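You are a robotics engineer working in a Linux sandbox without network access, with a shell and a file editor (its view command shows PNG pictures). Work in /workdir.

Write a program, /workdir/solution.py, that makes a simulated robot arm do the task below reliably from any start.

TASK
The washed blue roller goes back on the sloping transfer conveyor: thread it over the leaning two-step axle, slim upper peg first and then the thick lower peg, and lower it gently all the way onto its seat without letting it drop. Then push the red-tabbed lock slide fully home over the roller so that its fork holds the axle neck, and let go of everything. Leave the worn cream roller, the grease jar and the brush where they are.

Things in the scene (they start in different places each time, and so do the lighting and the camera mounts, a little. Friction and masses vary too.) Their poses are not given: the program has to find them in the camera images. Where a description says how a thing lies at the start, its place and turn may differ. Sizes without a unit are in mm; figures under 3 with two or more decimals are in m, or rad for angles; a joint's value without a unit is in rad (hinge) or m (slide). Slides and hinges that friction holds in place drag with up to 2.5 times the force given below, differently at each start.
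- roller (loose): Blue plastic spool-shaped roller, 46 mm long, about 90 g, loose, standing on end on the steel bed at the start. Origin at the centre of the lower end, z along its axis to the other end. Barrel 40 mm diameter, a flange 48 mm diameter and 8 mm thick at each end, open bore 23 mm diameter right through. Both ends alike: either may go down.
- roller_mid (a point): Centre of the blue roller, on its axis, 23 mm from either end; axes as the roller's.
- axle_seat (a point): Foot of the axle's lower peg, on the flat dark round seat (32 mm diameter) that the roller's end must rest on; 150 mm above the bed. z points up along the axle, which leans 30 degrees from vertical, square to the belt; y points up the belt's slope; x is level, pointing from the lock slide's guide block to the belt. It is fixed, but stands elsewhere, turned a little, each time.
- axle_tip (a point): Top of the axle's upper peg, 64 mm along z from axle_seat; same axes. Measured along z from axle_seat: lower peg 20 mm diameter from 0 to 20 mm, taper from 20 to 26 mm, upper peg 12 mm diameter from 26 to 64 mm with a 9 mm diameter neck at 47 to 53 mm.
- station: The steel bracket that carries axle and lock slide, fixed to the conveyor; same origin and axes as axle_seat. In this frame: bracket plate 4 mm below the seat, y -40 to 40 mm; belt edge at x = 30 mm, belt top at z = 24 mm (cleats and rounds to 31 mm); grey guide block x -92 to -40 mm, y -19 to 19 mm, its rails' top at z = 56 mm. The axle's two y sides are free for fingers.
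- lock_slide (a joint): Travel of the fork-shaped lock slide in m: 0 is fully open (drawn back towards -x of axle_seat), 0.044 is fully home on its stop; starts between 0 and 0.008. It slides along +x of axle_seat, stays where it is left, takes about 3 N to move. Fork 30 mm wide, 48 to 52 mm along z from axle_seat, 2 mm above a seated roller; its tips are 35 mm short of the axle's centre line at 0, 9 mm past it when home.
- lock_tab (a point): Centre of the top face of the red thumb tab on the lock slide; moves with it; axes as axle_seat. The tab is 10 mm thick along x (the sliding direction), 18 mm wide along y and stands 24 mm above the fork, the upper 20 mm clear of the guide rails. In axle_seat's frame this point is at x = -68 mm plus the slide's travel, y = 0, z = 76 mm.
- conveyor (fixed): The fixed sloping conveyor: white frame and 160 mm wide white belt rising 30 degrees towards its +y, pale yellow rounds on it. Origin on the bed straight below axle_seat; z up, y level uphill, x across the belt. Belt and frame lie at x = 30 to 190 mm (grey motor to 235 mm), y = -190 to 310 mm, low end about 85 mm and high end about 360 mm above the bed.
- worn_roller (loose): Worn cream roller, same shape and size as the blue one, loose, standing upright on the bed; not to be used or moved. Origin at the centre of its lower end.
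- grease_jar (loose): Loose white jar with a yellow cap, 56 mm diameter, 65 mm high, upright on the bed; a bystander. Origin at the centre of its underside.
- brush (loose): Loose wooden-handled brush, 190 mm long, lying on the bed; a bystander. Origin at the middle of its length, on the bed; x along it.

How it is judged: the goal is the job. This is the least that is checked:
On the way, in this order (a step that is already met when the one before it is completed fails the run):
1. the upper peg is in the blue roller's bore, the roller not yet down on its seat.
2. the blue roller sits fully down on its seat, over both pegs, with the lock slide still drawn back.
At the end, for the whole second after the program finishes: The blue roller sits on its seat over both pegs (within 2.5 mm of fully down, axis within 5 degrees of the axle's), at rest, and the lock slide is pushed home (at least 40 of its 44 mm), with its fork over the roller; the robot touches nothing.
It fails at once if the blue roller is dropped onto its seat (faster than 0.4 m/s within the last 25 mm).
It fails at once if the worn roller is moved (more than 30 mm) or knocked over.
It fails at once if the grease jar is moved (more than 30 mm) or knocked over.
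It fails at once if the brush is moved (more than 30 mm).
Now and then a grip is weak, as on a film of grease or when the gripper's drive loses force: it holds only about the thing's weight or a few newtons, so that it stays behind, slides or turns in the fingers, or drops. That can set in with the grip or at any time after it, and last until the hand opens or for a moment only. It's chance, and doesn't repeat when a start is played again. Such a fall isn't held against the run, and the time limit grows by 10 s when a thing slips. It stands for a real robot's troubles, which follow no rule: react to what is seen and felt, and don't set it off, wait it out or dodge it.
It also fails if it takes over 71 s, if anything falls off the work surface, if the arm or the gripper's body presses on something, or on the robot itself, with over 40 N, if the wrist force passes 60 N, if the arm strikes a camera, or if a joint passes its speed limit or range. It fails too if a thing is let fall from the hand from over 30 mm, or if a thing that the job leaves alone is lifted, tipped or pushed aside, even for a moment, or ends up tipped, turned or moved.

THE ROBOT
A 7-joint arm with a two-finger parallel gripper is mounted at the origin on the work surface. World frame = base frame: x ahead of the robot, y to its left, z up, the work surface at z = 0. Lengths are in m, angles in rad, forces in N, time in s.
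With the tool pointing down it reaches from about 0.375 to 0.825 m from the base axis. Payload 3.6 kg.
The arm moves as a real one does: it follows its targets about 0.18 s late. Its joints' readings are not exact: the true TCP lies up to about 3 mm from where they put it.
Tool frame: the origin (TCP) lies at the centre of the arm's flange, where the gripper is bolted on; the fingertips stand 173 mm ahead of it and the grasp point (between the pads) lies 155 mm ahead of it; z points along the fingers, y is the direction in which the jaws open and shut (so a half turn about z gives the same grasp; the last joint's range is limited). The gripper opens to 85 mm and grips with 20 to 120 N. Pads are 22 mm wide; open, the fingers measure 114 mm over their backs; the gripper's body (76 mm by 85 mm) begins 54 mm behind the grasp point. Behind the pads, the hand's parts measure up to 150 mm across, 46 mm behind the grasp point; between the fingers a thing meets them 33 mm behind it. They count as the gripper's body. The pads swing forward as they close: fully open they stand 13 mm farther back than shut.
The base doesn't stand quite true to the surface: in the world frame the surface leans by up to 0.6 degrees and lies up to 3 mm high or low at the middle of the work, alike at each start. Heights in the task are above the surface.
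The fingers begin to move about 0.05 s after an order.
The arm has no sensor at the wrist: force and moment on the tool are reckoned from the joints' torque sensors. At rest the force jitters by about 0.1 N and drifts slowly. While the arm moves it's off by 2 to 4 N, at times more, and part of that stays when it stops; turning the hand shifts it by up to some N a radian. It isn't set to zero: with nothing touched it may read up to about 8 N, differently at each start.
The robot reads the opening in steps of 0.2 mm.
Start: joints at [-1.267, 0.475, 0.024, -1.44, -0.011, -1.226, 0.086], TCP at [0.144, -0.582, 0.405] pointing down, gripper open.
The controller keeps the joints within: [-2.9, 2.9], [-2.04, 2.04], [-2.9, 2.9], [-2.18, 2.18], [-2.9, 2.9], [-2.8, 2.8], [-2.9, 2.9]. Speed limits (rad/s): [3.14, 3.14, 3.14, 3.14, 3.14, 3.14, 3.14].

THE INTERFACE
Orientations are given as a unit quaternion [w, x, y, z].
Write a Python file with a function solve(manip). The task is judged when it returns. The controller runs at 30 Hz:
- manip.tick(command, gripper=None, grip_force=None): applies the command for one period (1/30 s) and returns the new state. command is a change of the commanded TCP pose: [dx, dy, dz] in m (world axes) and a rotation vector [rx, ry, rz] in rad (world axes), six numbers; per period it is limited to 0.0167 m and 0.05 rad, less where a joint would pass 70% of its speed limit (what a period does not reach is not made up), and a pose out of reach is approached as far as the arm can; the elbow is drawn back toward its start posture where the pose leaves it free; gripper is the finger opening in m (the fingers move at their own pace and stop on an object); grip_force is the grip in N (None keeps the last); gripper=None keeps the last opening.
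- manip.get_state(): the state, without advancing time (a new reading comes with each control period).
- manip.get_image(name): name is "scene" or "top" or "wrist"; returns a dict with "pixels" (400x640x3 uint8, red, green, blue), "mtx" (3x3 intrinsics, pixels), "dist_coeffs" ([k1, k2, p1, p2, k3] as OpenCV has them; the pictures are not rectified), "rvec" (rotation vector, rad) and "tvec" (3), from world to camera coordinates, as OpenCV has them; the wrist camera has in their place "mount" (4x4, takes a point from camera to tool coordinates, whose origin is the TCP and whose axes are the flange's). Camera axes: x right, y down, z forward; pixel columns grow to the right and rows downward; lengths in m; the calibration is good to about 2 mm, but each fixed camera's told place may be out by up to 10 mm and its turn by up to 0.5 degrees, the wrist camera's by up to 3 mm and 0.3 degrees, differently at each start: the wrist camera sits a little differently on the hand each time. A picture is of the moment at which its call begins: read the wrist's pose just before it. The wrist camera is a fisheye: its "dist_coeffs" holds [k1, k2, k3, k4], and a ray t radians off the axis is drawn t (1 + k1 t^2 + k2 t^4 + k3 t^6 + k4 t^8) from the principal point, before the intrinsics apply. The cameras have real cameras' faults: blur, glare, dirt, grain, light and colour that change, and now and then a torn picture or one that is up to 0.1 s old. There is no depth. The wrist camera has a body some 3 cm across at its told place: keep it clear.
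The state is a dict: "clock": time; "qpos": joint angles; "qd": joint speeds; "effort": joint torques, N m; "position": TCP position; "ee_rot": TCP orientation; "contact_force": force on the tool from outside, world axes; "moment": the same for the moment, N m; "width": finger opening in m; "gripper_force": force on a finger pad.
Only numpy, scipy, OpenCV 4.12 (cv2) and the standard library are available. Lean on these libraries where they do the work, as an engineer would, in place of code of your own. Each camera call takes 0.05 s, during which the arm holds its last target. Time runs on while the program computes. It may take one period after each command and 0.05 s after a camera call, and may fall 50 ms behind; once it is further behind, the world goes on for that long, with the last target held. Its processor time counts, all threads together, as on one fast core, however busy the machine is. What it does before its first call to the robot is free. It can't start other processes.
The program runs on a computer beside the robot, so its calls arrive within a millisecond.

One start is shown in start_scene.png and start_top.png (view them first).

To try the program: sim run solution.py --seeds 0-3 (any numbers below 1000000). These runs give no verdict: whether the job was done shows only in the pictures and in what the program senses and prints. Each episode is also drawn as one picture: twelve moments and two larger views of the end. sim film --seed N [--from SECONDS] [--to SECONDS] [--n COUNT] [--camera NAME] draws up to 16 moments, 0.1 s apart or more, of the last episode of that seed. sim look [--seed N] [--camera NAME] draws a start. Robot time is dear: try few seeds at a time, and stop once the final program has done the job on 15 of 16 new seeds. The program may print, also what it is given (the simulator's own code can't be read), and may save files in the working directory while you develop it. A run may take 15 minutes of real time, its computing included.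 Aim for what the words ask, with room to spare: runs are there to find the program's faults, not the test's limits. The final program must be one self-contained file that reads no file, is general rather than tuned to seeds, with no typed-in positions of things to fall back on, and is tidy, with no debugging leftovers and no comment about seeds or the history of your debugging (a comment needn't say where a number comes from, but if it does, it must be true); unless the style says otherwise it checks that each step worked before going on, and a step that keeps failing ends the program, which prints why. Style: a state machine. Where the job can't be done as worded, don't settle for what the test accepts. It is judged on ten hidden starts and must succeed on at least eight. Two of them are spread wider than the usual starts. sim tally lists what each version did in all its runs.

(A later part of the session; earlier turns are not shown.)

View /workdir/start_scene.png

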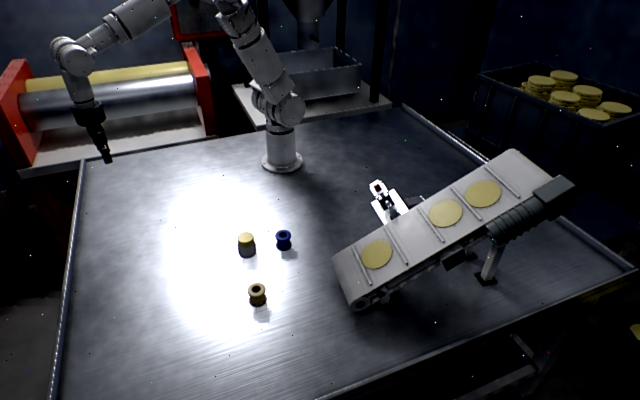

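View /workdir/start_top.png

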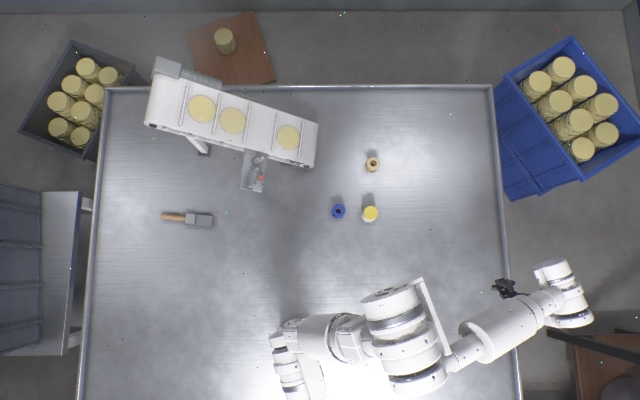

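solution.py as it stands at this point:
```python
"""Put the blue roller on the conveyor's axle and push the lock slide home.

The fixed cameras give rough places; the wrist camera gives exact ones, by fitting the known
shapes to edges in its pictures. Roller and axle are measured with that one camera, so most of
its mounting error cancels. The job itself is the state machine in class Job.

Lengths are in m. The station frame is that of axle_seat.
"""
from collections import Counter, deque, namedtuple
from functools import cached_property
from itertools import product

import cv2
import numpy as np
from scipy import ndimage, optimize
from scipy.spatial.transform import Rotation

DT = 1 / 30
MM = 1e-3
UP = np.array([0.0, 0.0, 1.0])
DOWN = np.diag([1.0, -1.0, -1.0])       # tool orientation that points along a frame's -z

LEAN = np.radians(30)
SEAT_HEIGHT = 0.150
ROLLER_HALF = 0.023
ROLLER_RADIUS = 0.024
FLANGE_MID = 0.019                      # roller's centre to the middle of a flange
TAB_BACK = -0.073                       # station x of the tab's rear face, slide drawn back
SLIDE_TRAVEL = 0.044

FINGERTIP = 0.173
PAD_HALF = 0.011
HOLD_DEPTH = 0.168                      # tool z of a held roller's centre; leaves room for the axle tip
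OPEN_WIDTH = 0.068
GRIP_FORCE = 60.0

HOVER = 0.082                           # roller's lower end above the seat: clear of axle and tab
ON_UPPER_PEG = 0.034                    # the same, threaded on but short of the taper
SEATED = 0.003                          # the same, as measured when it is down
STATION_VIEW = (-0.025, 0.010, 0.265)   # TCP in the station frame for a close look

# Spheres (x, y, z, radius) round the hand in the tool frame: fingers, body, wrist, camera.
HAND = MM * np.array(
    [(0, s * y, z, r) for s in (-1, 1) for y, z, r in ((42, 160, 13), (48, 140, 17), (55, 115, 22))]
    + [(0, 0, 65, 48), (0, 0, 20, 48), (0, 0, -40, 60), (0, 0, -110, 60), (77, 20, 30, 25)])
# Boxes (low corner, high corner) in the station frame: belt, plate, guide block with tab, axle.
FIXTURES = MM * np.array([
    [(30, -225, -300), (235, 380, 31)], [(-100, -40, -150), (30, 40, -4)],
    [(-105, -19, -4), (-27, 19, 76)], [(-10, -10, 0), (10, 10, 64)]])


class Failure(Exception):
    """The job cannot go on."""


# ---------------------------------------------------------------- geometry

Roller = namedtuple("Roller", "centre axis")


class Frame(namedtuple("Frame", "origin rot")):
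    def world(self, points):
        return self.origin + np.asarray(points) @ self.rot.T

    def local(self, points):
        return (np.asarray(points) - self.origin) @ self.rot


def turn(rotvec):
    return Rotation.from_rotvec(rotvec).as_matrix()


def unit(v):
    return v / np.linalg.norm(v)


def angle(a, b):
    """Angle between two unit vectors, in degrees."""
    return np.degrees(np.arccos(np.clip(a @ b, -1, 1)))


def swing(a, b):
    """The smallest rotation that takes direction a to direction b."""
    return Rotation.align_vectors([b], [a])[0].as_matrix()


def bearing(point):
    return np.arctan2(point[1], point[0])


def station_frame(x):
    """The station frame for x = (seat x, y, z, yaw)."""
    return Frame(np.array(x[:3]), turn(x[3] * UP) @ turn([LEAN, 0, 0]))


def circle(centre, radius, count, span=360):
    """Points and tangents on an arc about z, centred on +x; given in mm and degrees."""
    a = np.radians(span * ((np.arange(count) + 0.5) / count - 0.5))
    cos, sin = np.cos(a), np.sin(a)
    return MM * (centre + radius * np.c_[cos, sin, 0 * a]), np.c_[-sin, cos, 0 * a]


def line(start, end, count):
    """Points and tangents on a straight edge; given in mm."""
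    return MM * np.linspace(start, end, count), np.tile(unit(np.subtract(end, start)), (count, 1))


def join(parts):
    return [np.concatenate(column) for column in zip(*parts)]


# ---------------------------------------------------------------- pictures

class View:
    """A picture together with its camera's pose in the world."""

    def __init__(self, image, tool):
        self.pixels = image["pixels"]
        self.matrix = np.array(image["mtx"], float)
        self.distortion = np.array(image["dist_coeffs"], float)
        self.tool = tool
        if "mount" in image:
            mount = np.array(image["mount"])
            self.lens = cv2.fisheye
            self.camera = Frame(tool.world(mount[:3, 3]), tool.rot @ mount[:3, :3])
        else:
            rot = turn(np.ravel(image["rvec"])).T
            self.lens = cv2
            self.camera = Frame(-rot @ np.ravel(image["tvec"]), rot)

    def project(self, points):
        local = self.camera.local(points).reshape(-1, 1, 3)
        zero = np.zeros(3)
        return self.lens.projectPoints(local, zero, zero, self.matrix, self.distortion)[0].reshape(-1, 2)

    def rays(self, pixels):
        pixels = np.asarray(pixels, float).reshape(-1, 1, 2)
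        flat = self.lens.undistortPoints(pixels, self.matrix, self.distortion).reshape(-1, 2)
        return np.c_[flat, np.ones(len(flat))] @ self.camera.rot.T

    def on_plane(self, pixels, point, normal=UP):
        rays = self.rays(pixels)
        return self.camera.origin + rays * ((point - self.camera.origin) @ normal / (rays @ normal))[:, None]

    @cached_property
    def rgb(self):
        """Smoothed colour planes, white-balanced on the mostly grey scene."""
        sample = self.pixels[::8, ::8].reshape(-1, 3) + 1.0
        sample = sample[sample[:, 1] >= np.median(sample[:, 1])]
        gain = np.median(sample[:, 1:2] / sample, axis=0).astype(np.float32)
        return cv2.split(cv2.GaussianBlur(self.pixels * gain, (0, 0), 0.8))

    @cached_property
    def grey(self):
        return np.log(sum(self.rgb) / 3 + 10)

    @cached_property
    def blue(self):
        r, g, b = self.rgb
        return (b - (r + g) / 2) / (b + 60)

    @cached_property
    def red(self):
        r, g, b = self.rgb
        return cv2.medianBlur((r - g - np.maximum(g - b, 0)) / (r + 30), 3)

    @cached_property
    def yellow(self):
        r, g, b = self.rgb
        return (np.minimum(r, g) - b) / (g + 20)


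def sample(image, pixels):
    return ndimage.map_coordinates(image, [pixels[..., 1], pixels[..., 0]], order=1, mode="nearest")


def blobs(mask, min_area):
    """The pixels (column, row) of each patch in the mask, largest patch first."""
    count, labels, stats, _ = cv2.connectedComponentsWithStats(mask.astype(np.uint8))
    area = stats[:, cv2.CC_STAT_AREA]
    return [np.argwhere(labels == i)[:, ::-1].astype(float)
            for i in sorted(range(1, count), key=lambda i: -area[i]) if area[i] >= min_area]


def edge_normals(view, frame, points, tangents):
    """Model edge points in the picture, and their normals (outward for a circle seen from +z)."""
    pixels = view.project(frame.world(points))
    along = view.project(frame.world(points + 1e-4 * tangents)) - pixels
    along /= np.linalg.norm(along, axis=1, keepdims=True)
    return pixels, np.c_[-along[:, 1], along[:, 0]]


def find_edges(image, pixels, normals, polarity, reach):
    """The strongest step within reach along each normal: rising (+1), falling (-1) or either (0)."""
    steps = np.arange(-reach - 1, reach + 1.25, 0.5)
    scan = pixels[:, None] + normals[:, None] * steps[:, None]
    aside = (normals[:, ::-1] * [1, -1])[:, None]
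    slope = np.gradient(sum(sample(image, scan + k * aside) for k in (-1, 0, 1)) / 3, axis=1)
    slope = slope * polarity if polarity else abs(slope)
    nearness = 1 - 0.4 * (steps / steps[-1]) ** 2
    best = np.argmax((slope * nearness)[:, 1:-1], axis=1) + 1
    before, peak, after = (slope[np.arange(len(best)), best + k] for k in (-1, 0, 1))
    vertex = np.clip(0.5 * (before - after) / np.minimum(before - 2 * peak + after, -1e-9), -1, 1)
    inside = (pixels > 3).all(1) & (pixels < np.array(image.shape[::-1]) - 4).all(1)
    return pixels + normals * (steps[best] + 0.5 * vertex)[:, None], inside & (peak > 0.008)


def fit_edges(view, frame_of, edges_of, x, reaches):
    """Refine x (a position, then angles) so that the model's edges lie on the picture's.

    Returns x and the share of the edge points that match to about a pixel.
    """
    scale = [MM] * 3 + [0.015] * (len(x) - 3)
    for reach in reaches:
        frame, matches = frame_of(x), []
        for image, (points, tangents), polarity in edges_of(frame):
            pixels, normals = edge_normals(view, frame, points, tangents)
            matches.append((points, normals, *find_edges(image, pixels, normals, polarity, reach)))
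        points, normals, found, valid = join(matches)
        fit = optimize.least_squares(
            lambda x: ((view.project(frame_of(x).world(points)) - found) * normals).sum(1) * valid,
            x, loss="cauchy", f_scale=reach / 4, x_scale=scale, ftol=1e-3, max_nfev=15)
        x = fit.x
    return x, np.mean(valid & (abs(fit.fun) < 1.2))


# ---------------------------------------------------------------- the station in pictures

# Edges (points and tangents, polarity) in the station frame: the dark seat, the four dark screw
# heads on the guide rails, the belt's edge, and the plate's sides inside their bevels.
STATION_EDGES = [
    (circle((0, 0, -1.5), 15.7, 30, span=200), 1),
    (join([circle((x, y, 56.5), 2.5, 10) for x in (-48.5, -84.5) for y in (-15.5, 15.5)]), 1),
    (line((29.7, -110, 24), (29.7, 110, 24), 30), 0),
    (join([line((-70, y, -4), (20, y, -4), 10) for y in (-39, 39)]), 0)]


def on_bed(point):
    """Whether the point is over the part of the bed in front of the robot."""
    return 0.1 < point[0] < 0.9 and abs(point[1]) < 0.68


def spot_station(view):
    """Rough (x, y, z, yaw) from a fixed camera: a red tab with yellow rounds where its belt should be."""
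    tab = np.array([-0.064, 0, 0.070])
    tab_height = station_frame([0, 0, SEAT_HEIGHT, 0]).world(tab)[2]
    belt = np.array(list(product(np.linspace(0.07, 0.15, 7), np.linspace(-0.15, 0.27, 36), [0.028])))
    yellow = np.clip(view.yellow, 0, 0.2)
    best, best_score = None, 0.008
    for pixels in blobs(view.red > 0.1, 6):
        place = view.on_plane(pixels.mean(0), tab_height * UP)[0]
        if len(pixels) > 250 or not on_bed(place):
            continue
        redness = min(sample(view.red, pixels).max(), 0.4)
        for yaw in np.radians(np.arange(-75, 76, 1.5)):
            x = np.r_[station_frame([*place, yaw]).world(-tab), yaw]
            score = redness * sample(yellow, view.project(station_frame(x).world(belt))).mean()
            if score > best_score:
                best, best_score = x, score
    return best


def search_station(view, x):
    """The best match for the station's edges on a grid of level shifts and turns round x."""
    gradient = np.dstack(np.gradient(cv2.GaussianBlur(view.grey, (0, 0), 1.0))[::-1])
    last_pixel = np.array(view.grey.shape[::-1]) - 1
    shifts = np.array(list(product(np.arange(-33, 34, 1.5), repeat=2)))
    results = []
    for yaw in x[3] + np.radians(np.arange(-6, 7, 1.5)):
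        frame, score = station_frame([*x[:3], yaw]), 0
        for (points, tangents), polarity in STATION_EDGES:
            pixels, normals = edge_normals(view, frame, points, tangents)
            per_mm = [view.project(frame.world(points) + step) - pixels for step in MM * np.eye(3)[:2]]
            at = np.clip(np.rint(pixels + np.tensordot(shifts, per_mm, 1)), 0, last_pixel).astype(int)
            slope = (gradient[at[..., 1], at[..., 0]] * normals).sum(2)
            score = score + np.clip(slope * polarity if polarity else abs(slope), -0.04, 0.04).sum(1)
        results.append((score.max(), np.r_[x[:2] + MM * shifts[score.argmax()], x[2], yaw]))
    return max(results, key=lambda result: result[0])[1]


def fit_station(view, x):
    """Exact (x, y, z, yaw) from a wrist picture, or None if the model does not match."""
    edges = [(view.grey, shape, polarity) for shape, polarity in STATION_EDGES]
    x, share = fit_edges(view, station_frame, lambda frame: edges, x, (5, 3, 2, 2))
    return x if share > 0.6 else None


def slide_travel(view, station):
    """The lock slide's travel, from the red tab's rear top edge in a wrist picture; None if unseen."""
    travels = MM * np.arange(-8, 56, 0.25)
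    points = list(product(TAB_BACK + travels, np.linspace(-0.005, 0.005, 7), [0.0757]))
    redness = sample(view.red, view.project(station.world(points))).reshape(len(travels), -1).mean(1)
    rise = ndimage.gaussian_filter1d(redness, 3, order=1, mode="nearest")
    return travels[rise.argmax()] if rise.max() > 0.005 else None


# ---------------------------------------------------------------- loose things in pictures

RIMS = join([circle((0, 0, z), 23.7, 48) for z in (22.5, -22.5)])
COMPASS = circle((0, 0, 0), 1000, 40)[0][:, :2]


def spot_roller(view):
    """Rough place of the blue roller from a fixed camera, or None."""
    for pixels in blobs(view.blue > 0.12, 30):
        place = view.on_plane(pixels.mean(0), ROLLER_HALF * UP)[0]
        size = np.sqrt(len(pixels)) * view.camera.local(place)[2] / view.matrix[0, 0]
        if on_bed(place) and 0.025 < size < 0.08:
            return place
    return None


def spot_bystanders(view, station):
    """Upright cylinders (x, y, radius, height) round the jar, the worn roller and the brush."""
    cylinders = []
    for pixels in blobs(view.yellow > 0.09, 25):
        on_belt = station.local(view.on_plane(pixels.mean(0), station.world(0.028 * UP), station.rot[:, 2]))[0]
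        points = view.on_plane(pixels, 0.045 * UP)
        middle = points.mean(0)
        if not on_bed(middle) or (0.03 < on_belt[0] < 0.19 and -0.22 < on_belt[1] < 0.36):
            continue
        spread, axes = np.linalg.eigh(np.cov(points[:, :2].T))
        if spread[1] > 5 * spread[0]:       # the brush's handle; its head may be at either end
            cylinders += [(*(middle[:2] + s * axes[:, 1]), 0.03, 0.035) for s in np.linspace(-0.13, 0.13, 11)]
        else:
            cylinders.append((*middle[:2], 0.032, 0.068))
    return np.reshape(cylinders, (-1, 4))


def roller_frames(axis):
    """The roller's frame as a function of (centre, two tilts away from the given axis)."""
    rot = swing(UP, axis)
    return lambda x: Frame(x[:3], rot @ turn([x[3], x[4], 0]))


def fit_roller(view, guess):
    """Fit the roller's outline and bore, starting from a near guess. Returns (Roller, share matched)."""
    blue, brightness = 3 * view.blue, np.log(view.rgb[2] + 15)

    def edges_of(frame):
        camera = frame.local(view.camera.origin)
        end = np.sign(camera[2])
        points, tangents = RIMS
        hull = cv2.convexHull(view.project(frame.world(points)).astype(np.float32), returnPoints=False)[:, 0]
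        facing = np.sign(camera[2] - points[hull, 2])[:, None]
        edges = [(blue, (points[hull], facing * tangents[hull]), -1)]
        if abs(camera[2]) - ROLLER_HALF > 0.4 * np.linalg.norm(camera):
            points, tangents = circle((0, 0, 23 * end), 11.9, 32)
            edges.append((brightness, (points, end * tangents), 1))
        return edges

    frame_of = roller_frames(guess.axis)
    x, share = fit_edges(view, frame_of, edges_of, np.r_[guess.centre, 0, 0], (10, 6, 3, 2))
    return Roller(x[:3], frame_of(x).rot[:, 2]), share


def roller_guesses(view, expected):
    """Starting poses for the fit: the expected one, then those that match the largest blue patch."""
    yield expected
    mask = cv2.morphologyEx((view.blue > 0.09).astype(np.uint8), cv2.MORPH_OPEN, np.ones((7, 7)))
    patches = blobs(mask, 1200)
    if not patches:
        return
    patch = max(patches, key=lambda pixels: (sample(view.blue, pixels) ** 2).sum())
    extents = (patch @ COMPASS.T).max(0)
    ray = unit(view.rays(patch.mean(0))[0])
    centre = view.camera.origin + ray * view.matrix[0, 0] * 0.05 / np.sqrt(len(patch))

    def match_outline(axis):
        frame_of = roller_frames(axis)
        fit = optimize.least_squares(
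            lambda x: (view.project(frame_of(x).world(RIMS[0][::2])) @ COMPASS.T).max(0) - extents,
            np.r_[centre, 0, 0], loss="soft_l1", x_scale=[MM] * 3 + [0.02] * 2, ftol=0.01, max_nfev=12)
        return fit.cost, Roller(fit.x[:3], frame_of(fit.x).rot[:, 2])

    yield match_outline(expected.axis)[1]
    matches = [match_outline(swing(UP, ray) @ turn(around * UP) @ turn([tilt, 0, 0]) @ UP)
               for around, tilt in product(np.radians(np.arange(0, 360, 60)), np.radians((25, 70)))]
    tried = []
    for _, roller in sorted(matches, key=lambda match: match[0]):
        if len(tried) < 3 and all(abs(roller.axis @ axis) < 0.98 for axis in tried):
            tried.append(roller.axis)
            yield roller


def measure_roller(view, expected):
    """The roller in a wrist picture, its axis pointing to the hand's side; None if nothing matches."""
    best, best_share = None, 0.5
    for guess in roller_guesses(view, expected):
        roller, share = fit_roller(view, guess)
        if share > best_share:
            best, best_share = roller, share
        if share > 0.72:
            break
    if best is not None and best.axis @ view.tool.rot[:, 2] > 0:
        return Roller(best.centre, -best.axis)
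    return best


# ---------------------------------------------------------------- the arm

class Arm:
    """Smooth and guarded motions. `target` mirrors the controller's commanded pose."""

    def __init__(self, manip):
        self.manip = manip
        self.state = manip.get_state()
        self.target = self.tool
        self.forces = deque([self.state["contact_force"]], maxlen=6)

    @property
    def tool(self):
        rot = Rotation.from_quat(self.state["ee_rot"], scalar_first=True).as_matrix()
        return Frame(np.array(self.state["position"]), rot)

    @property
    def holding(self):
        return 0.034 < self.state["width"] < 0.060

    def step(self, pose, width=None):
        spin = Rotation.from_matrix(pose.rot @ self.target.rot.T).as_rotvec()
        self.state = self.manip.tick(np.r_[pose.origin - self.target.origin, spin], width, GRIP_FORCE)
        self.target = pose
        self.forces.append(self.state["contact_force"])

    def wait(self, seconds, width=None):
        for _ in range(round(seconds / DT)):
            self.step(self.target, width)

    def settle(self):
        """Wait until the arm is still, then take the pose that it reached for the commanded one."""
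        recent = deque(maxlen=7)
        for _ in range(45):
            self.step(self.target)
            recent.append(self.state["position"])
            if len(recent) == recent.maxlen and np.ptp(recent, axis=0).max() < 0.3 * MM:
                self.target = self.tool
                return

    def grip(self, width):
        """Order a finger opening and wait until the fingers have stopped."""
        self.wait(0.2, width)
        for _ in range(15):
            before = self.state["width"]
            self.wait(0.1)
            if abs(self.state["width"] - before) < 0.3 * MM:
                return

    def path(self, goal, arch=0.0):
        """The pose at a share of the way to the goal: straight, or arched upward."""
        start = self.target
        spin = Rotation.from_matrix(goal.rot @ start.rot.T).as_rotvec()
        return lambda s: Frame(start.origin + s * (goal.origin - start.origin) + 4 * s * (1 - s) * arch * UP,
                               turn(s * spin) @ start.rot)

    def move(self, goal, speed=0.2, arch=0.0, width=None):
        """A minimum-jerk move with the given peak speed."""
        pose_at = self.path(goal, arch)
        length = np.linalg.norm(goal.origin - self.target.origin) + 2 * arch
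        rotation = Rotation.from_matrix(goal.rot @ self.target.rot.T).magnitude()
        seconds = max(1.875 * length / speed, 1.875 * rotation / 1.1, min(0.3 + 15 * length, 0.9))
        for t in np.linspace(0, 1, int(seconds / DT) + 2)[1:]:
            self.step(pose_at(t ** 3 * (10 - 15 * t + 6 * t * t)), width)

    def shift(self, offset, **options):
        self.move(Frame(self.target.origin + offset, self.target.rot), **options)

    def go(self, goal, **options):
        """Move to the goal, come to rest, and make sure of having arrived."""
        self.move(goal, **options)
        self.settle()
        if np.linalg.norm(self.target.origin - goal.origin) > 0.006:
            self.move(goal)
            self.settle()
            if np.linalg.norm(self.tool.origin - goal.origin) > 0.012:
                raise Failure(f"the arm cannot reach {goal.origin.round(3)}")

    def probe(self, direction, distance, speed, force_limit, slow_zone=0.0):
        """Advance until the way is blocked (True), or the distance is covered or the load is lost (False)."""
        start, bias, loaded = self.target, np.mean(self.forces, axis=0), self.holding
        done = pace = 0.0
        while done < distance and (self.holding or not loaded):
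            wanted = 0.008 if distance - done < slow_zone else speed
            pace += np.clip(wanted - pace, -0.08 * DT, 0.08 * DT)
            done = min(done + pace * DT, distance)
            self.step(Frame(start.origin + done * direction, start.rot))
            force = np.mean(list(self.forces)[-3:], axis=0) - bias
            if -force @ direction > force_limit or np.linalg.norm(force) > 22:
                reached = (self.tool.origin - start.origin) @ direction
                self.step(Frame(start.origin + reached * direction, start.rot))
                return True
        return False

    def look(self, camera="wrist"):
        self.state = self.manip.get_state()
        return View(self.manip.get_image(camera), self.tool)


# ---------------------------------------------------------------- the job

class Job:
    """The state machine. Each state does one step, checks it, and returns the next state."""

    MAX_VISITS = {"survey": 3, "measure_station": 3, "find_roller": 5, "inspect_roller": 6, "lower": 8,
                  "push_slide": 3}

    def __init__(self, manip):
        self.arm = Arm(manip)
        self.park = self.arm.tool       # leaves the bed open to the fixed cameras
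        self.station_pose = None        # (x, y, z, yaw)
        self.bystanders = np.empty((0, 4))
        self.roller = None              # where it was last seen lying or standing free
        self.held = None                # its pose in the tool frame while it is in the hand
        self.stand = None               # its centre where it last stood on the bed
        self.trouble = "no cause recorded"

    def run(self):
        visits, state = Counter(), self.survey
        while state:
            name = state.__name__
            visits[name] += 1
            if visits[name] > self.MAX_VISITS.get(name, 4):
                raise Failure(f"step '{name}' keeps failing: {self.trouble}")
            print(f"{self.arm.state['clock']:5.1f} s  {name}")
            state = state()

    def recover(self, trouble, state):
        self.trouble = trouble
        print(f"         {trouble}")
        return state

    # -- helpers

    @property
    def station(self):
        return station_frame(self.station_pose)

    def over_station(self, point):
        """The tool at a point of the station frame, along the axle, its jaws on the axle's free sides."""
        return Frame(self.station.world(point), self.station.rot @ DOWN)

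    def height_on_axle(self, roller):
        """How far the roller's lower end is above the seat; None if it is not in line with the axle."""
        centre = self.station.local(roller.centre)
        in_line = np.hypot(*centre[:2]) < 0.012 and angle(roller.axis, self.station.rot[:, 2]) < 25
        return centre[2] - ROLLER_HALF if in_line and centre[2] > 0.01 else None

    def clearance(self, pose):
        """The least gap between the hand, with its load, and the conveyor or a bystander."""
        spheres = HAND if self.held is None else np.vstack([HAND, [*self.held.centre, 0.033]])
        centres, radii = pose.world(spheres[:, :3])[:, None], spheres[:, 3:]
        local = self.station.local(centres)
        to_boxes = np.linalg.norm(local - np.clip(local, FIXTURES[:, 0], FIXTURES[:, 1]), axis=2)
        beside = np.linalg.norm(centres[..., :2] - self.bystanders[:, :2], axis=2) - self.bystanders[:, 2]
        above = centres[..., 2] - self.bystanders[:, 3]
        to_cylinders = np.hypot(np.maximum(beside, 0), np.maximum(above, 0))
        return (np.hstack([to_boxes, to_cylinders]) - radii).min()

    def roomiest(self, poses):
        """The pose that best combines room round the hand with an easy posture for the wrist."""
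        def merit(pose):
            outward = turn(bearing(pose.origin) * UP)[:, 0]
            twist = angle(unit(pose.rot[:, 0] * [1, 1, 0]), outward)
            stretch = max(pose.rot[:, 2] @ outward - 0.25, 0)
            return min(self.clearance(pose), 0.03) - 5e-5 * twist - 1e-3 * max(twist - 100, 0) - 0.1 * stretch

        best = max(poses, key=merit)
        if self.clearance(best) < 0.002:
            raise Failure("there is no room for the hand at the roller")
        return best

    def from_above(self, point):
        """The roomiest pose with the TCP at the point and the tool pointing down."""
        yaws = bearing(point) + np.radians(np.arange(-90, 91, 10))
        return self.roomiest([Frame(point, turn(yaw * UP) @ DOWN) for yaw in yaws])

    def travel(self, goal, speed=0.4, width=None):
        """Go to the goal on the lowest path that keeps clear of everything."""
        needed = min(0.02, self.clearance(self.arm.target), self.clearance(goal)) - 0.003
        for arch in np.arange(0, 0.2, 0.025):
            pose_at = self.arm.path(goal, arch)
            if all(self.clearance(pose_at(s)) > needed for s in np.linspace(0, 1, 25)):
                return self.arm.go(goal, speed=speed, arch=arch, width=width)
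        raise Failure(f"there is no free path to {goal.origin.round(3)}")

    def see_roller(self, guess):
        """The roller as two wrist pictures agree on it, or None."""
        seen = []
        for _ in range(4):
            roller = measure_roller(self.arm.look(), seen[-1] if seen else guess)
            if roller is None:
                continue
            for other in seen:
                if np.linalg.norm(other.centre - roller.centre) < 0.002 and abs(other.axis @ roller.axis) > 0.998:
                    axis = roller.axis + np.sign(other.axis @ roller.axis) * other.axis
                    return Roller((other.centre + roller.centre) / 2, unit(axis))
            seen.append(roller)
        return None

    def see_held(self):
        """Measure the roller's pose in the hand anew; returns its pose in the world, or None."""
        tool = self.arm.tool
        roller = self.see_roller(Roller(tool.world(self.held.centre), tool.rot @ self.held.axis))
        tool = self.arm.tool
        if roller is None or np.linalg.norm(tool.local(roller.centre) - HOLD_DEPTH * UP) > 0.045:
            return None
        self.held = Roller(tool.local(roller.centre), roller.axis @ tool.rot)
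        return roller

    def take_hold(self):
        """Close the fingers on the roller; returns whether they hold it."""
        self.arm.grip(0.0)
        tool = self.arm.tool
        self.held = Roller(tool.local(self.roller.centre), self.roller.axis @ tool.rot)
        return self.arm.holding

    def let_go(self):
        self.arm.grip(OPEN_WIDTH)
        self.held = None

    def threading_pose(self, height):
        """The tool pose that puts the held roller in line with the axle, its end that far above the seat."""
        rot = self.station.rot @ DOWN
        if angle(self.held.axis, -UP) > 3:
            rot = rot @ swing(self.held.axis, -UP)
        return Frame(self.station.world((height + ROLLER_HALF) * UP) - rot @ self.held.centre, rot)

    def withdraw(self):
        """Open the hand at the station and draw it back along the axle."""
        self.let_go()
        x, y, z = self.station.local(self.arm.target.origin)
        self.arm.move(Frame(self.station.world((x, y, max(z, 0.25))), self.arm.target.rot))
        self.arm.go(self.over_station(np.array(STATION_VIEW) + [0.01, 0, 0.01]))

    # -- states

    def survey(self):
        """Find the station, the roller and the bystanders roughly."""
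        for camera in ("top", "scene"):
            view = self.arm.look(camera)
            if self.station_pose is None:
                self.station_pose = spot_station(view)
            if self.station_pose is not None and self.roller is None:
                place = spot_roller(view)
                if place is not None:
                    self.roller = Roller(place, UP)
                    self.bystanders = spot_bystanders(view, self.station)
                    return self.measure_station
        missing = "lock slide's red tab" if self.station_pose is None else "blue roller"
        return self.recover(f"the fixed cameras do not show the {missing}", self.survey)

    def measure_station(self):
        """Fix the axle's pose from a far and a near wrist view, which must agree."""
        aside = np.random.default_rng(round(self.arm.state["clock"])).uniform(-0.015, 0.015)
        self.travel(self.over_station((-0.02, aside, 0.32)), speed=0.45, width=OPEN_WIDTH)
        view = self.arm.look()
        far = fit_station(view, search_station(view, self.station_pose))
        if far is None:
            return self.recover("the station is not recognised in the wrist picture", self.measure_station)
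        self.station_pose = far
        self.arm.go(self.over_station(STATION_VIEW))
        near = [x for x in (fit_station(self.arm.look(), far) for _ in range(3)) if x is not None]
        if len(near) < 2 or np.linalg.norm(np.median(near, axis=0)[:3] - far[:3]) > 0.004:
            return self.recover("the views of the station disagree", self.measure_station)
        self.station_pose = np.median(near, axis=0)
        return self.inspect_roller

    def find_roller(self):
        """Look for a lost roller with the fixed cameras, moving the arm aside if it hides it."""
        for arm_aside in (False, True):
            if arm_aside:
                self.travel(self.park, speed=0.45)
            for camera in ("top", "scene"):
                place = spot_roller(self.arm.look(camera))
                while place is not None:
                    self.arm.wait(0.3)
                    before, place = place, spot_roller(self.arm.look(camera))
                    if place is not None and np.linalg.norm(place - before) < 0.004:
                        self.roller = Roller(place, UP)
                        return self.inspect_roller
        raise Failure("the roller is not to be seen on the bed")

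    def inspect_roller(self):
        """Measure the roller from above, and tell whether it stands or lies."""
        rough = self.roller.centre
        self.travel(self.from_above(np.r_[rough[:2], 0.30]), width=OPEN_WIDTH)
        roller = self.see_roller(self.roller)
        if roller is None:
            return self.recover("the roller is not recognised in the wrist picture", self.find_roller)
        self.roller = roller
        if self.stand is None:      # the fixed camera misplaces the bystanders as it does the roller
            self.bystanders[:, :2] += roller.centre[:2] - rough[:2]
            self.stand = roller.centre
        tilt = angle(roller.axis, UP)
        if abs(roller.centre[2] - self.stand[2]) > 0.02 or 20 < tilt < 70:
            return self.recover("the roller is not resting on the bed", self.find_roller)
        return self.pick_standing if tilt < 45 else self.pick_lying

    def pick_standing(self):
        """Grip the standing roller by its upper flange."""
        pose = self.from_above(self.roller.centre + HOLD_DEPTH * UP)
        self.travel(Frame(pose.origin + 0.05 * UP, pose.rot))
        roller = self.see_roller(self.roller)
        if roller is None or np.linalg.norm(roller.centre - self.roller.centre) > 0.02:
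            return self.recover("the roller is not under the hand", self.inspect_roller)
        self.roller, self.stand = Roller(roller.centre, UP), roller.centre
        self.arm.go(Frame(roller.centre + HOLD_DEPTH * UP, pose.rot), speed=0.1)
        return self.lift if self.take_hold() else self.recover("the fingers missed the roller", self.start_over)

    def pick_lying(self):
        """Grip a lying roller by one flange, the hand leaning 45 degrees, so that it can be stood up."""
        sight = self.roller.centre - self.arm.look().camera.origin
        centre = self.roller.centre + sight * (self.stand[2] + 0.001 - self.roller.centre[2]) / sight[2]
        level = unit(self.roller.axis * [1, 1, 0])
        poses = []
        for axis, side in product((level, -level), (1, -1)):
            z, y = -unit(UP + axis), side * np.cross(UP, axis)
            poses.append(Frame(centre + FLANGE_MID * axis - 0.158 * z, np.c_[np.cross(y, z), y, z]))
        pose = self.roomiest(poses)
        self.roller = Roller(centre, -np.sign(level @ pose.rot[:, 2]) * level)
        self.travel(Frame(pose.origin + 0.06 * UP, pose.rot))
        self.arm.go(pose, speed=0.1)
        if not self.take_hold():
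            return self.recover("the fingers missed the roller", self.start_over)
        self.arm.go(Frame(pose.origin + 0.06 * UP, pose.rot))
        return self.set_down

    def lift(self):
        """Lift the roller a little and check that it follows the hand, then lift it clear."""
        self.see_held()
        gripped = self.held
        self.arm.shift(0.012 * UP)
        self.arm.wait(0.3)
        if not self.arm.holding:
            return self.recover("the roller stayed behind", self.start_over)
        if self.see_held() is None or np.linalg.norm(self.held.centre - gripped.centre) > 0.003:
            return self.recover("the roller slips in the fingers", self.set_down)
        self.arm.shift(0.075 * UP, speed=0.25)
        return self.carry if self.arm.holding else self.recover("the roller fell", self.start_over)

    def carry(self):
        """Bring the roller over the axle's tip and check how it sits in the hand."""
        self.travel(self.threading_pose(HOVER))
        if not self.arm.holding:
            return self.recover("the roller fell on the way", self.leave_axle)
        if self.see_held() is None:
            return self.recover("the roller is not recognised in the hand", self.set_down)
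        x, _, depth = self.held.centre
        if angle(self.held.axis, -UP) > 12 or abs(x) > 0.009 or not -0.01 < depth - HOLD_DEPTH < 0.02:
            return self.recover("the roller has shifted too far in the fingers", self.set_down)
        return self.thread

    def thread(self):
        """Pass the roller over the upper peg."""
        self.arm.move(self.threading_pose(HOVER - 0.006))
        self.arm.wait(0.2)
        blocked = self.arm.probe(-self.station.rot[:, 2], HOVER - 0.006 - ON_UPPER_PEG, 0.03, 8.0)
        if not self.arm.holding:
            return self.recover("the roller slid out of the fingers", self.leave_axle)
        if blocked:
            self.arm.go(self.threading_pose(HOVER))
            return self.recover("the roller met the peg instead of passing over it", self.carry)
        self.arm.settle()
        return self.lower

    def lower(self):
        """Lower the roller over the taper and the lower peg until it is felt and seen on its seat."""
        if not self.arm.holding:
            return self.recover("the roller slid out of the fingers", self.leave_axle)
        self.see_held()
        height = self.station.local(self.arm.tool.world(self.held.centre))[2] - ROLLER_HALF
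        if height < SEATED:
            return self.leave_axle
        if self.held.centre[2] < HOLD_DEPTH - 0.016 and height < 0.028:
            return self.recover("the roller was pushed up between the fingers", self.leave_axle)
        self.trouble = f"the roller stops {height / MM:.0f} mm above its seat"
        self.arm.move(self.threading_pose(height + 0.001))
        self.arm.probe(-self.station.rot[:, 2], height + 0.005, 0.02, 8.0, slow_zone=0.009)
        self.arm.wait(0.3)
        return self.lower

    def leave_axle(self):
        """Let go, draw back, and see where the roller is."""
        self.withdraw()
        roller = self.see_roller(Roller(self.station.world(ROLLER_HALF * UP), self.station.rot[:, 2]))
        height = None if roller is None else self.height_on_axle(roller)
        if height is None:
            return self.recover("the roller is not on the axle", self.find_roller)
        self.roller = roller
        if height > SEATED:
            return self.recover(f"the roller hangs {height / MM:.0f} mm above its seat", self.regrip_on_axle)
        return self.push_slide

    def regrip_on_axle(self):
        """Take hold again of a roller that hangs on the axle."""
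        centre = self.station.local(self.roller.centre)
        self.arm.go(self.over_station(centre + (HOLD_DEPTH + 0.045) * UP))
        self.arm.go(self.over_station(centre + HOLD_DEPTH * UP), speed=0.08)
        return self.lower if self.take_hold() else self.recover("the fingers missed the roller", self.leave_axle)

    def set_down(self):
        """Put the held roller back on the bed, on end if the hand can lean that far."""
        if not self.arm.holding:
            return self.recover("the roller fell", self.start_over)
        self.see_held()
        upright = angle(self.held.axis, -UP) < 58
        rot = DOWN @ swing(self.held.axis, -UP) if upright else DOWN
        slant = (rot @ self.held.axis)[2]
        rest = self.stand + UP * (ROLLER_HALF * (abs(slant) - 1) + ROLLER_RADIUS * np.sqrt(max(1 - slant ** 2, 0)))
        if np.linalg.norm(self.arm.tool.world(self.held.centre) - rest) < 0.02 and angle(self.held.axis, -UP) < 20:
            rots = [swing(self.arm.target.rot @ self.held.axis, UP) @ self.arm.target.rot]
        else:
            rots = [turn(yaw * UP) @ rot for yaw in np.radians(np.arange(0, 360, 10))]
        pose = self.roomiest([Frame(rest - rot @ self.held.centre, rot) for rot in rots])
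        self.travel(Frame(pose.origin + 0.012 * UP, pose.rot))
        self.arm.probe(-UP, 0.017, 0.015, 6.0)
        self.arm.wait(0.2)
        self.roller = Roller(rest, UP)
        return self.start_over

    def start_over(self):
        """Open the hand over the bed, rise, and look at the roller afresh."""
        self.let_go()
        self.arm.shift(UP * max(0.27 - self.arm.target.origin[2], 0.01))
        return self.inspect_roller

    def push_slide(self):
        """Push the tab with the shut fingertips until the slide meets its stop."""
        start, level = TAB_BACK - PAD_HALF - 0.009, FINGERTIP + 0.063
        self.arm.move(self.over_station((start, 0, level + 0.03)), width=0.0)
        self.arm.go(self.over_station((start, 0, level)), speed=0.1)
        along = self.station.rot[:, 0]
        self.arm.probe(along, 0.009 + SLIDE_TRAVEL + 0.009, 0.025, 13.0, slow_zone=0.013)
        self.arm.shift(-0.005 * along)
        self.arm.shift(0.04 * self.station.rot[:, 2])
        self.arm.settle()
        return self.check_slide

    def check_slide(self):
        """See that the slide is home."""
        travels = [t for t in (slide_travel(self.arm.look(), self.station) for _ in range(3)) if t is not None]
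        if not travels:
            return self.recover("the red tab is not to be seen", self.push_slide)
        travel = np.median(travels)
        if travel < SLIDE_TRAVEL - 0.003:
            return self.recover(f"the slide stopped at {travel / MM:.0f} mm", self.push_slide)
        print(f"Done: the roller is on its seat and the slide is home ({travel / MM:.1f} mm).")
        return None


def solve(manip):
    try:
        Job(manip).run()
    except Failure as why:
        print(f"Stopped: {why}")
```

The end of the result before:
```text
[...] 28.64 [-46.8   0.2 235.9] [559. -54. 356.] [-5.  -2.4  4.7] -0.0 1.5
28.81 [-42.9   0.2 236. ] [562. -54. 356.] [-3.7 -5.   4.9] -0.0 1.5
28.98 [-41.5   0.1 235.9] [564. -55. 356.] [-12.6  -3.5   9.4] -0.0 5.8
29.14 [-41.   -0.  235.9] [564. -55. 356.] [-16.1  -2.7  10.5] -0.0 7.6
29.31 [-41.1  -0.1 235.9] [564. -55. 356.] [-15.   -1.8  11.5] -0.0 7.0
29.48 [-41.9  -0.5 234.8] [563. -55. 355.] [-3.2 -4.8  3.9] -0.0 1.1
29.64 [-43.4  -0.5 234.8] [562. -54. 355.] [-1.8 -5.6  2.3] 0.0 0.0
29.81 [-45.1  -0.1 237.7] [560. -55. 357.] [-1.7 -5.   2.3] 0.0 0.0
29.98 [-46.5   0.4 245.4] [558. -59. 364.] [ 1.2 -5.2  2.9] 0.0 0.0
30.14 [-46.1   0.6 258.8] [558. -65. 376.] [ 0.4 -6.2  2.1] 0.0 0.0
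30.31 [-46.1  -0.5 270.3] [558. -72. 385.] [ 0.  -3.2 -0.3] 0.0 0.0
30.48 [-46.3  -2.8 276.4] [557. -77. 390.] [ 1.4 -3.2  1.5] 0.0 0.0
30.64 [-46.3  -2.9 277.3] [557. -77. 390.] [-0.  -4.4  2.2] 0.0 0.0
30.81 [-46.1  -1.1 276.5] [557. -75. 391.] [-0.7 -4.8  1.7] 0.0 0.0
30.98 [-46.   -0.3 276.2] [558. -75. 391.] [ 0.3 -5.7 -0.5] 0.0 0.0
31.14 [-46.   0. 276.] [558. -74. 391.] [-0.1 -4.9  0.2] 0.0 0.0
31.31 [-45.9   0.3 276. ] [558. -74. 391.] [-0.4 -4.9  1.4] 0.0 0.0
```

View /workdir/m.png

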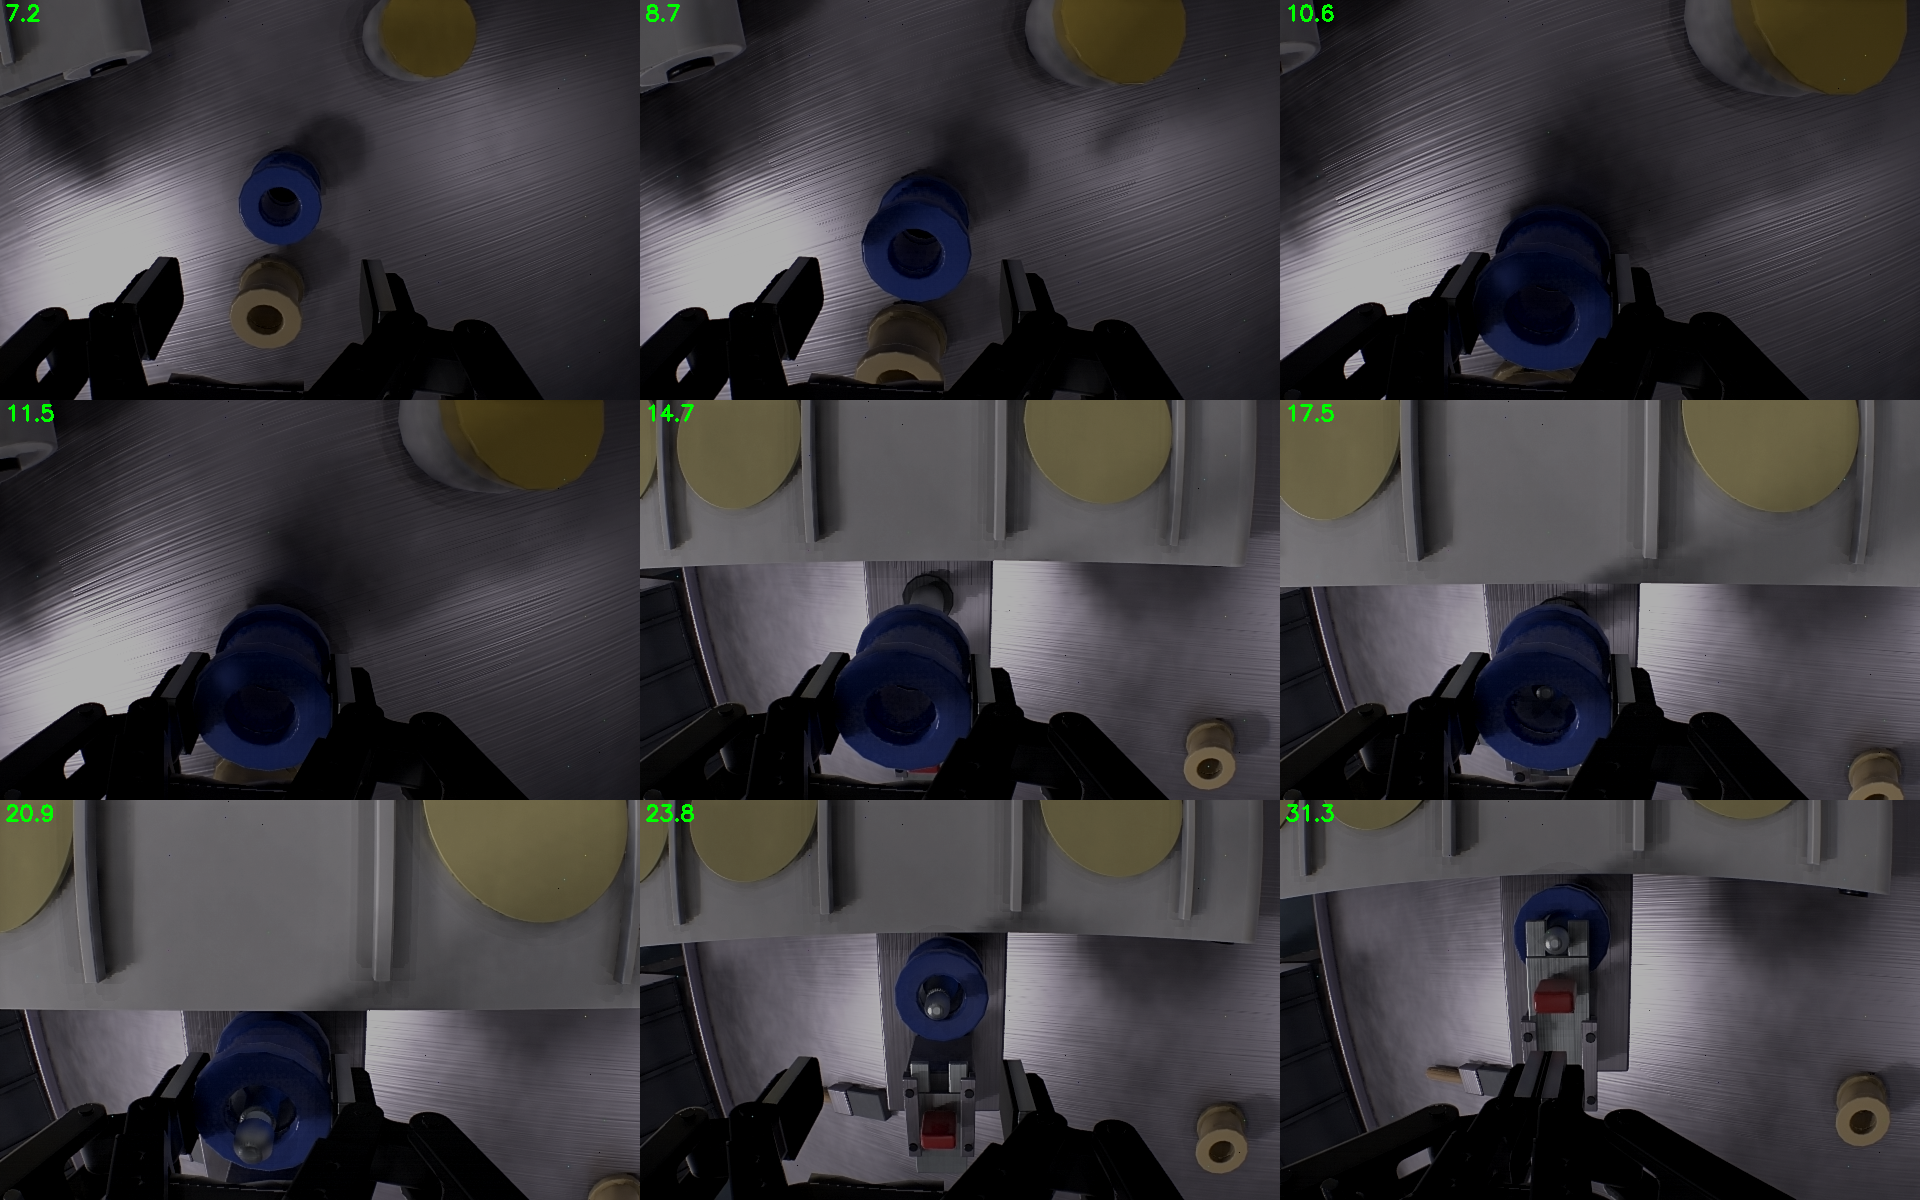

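```bash
cd /workdir; python3 - <<'E'
s=open('solution.py').read()
def rep(a,b):
    global s
    assert s.count(a)==1,(a,s.count(a)); s=s.replace(a,b)
rep('''"""Smoothed colour planes, white-balanced on the mostly grey scene."""
        sample = self.pixels[::8, ::8].reshape(-1, 3) + 1.0
        sample = sample[sample[:, 1] >= np.median(sample[:, 1])]
        gain = np.median(sample[:, 1:2] / sample, axis=0).astype(np.float32)
        return cv2.split(cv2.GaussianBlur(self.pixels * gain, (0, 0), 0.8))''',
'''"""Smoothed colour planes, white balance and exposure evened out on the mostly grey scene."""
        colours = self.pixels[::8, ::8].reshape(-1, 3) + 1.0
        bright = colours[colours[:, 1] >= np.median(colours[:, 1])]
        gain = np.median(bright[:, 1:2] / bright, axis=0) * 150 / np.median(bright[:, 1])
        return cv2.split(cv2.GaussianBlur(self.pixels * gain.astype(np.float32), (0, 0), 0.8))''')
rep('''COMPASS = circle((0, 0, 0), 1000, 40)[0][:, :2]
''','''COMPASS = circle((0, 0, 0), 1000, 40)[0][:, :2]
# Boxes in the station frame that can hide parts of the roller: the belt and the upper peg.
SCREENS = MM * np.array([[(29, -60, 0), (100, 60, 25)], [(-7, -7, 0), (7, 7, 65)]])
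''')
a=s.index('def fit_roller'); b=s.index('    frame_of = roller_frames(guess.axis)')
s=s[:a]+'''def in_sight(view, station, points):
    """Which of the points are hidden neither by the belt nor by the upper peg."""
    points = station.local(points)
    rays = station.local(view.camera.origin) - points
    trace = (points + np.linspace(0.01, 0.2, 20)[:, None, None] * rays)[:, :, None]
    return ~((trace > SCREENS[:, 0]) & (trace < SCREENS[:, 1])).all(3).any((0, 2))


def fit_roller(view, station, guess):
    """Fit the roller's outline and bore, starting from a near guess. Returns (Roller, share matched)."""
    blue, brightness = 3 * view.blue, np.log(view.rgb[2] + 15)

    def edges_of(frame):
        def visible(points, tangents):
            keep = in_sight(view, station, frame.world(points))
            return (points[keep], tangents[keep]) if keep.any() else (points, tangents)

        camera = frame.local(view.camera.origin)
        points, tangents = RIMS
        hull = cv2.convexHull(view.project(frame.world(points)).astype(np.float32), returnPoints=False)[:, 0]
        facing = np.sign(camera[2] - points[hull, 2])[:, None]
        edges = [(blue, visible(points[hull], facing * tangents[hull]), -1)]
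        if abs(camera[2]) - ROLLER_HALF > 0.4 * np.linalg.norm(camera):
            end = np.sign(camera[2])
            points, tangents = circle((0, 0, 23 * end), 11.9, 32)
            edges.append((brightness, visible(points, end * tangents), 1))
        return edges

'''+s[b:]
rep("def measure_roller(view, expected)","def measure_roller(view, station, expected)")
rep("fit_roller(view, guess)\n","fit_roller(view, station, guess)\n")
rep("measure_roller(self.arm.look(), seen","measure_roller(self.arm.look(), self.station, seen")
rep("SEATED = 0.003  ","SEATED = 0.004  ")
rep("max(z, 0.25))), self.arm.target.rot))","max(z, 0.25))), self.arm.target.rot), speed=0.1)")
open('solution.py','w').write(s)
E
cat > t10.py <<'E'
from solution import *
import solution,pickle,glob,sys
np.set_printoptions(precision=1,suppress=True,linewidth=200)
for f in sorted(glob.glob('d/r_*.pkl')):
    d=pickle.load(open(f,'rb')); S=station_frame(d['x']); print(f); last=-1
    for n,st,im in d['ims']:
        T=Frame(st['position'],Rotation.from_quat(st['ee_rot'],scalar_first=True).as_matrix()); v=View(im,T)
        if n!='wrist' or st['clock']<last+.3: continue
        last=st['clock']
        if .04<st['width']<.05: g=Roller(T.world([0,0,.168]),-T.rot[:,2])
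        elif st['width']>.06 and st['clock']>20 and abs(S.local(T.origin)[1])<.03: g=Roller(S.world([0,0,.023]),S.rot[:,2])
        else: continue
        r,s=fit_roller(v,S,g); print('  ',round(last,1),T.local(r.centre)*1e3,r.axis@T.rot*57,S.local(r.centre)*1e3,round(s,2))
E
python3 t10.py
```

```text
d/r_1708.pkl
   12.4 [  0.2  -2.1 167.7] [  0.2   0.7 -57. ] [-114.5 -230.4  -16.7] 0.9
   13.3 [ -0.   -2.3 168.2] [  0.4   1.2 -57. ] [-114.1 -224.8   -7.7] 0.87
   16.7 [  0.2  -2.  168.2] [  0.2   0.2 -57. ] [  0.9   0.7 105.1] 0.89
   19.5 [  0.6  -1.7 167.8] [ -0.2  -0.3 -57. ] [ 0.3 -0.8 57.5] 0.8
   22.9 [ -0.4  -2.1 168.8] [ -0.1   0.5 -57. ] [-0.7  0.1 21.1] 0.75
   25.7 [ 13.6  11.1 253.6] [  0.2   0.6 -57. ] [-0.7 -1.  21.6] 0.81
d/r_17216.pkl
   10.6 [  0.1   0.5 167.7] [  0.5   1.2 -57. ] [ -77.8 -269.9    6.5] 0.76
   11.5 [  0.1   0.5 167.8] [  0.8   0.9 -57. ] [ -78.1 -264.3   15.8] 0.77
   14.7 [  0.3   0.5 168.1] [ -0.2  -0.7 -57. ] [  0.3   0.4 104.7] 0.72
   17.5 [  0.6   0.8 167.6] [ -0.1  -0.4 -57. ] [ 0.1 -0.4 57.3] 0.7
   20.9 [ -0.    0.5 168.6] [ -0.2   0.4 -57. ] [-0.9 -0.8 20.3] 0.63
   23.8 [ 14.4  10.5 252.7] [  0.4   0.4 -57. ] [-0.4 -0.8 22.4] 0.77
d/r_25951.pkl
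   13.5 [  0.5  -0.2 167.3] [  0.6   1.  -57. ] [-103.2 -390.9   76.1] 0.92
   14.4 [  0.2  -0.3 167.6] [  0.8   1.1 -57. ] [-103.5 -384.8   85.6] 0.93
   18.0 [  0.8  -0.1 167.1] [  0.6   0.5 -57. ] [  0.8   0.7 106.6] 0.81
   21.3 [  0.3  -0.4 167.6] [  1.    0.9 -57. ] [-1.3  0.  55.8] 0.87
   24.6 [ -1.1  -0.2 167.7] [  3.8   0.8 -56.9] [-0.5 -0.4 21.1] 0.77
   28.0 [ 11.8  10.6 256.3] [  0.9   0.5 -57. ] [-2.1 -1.1 19.8] 0.89
```

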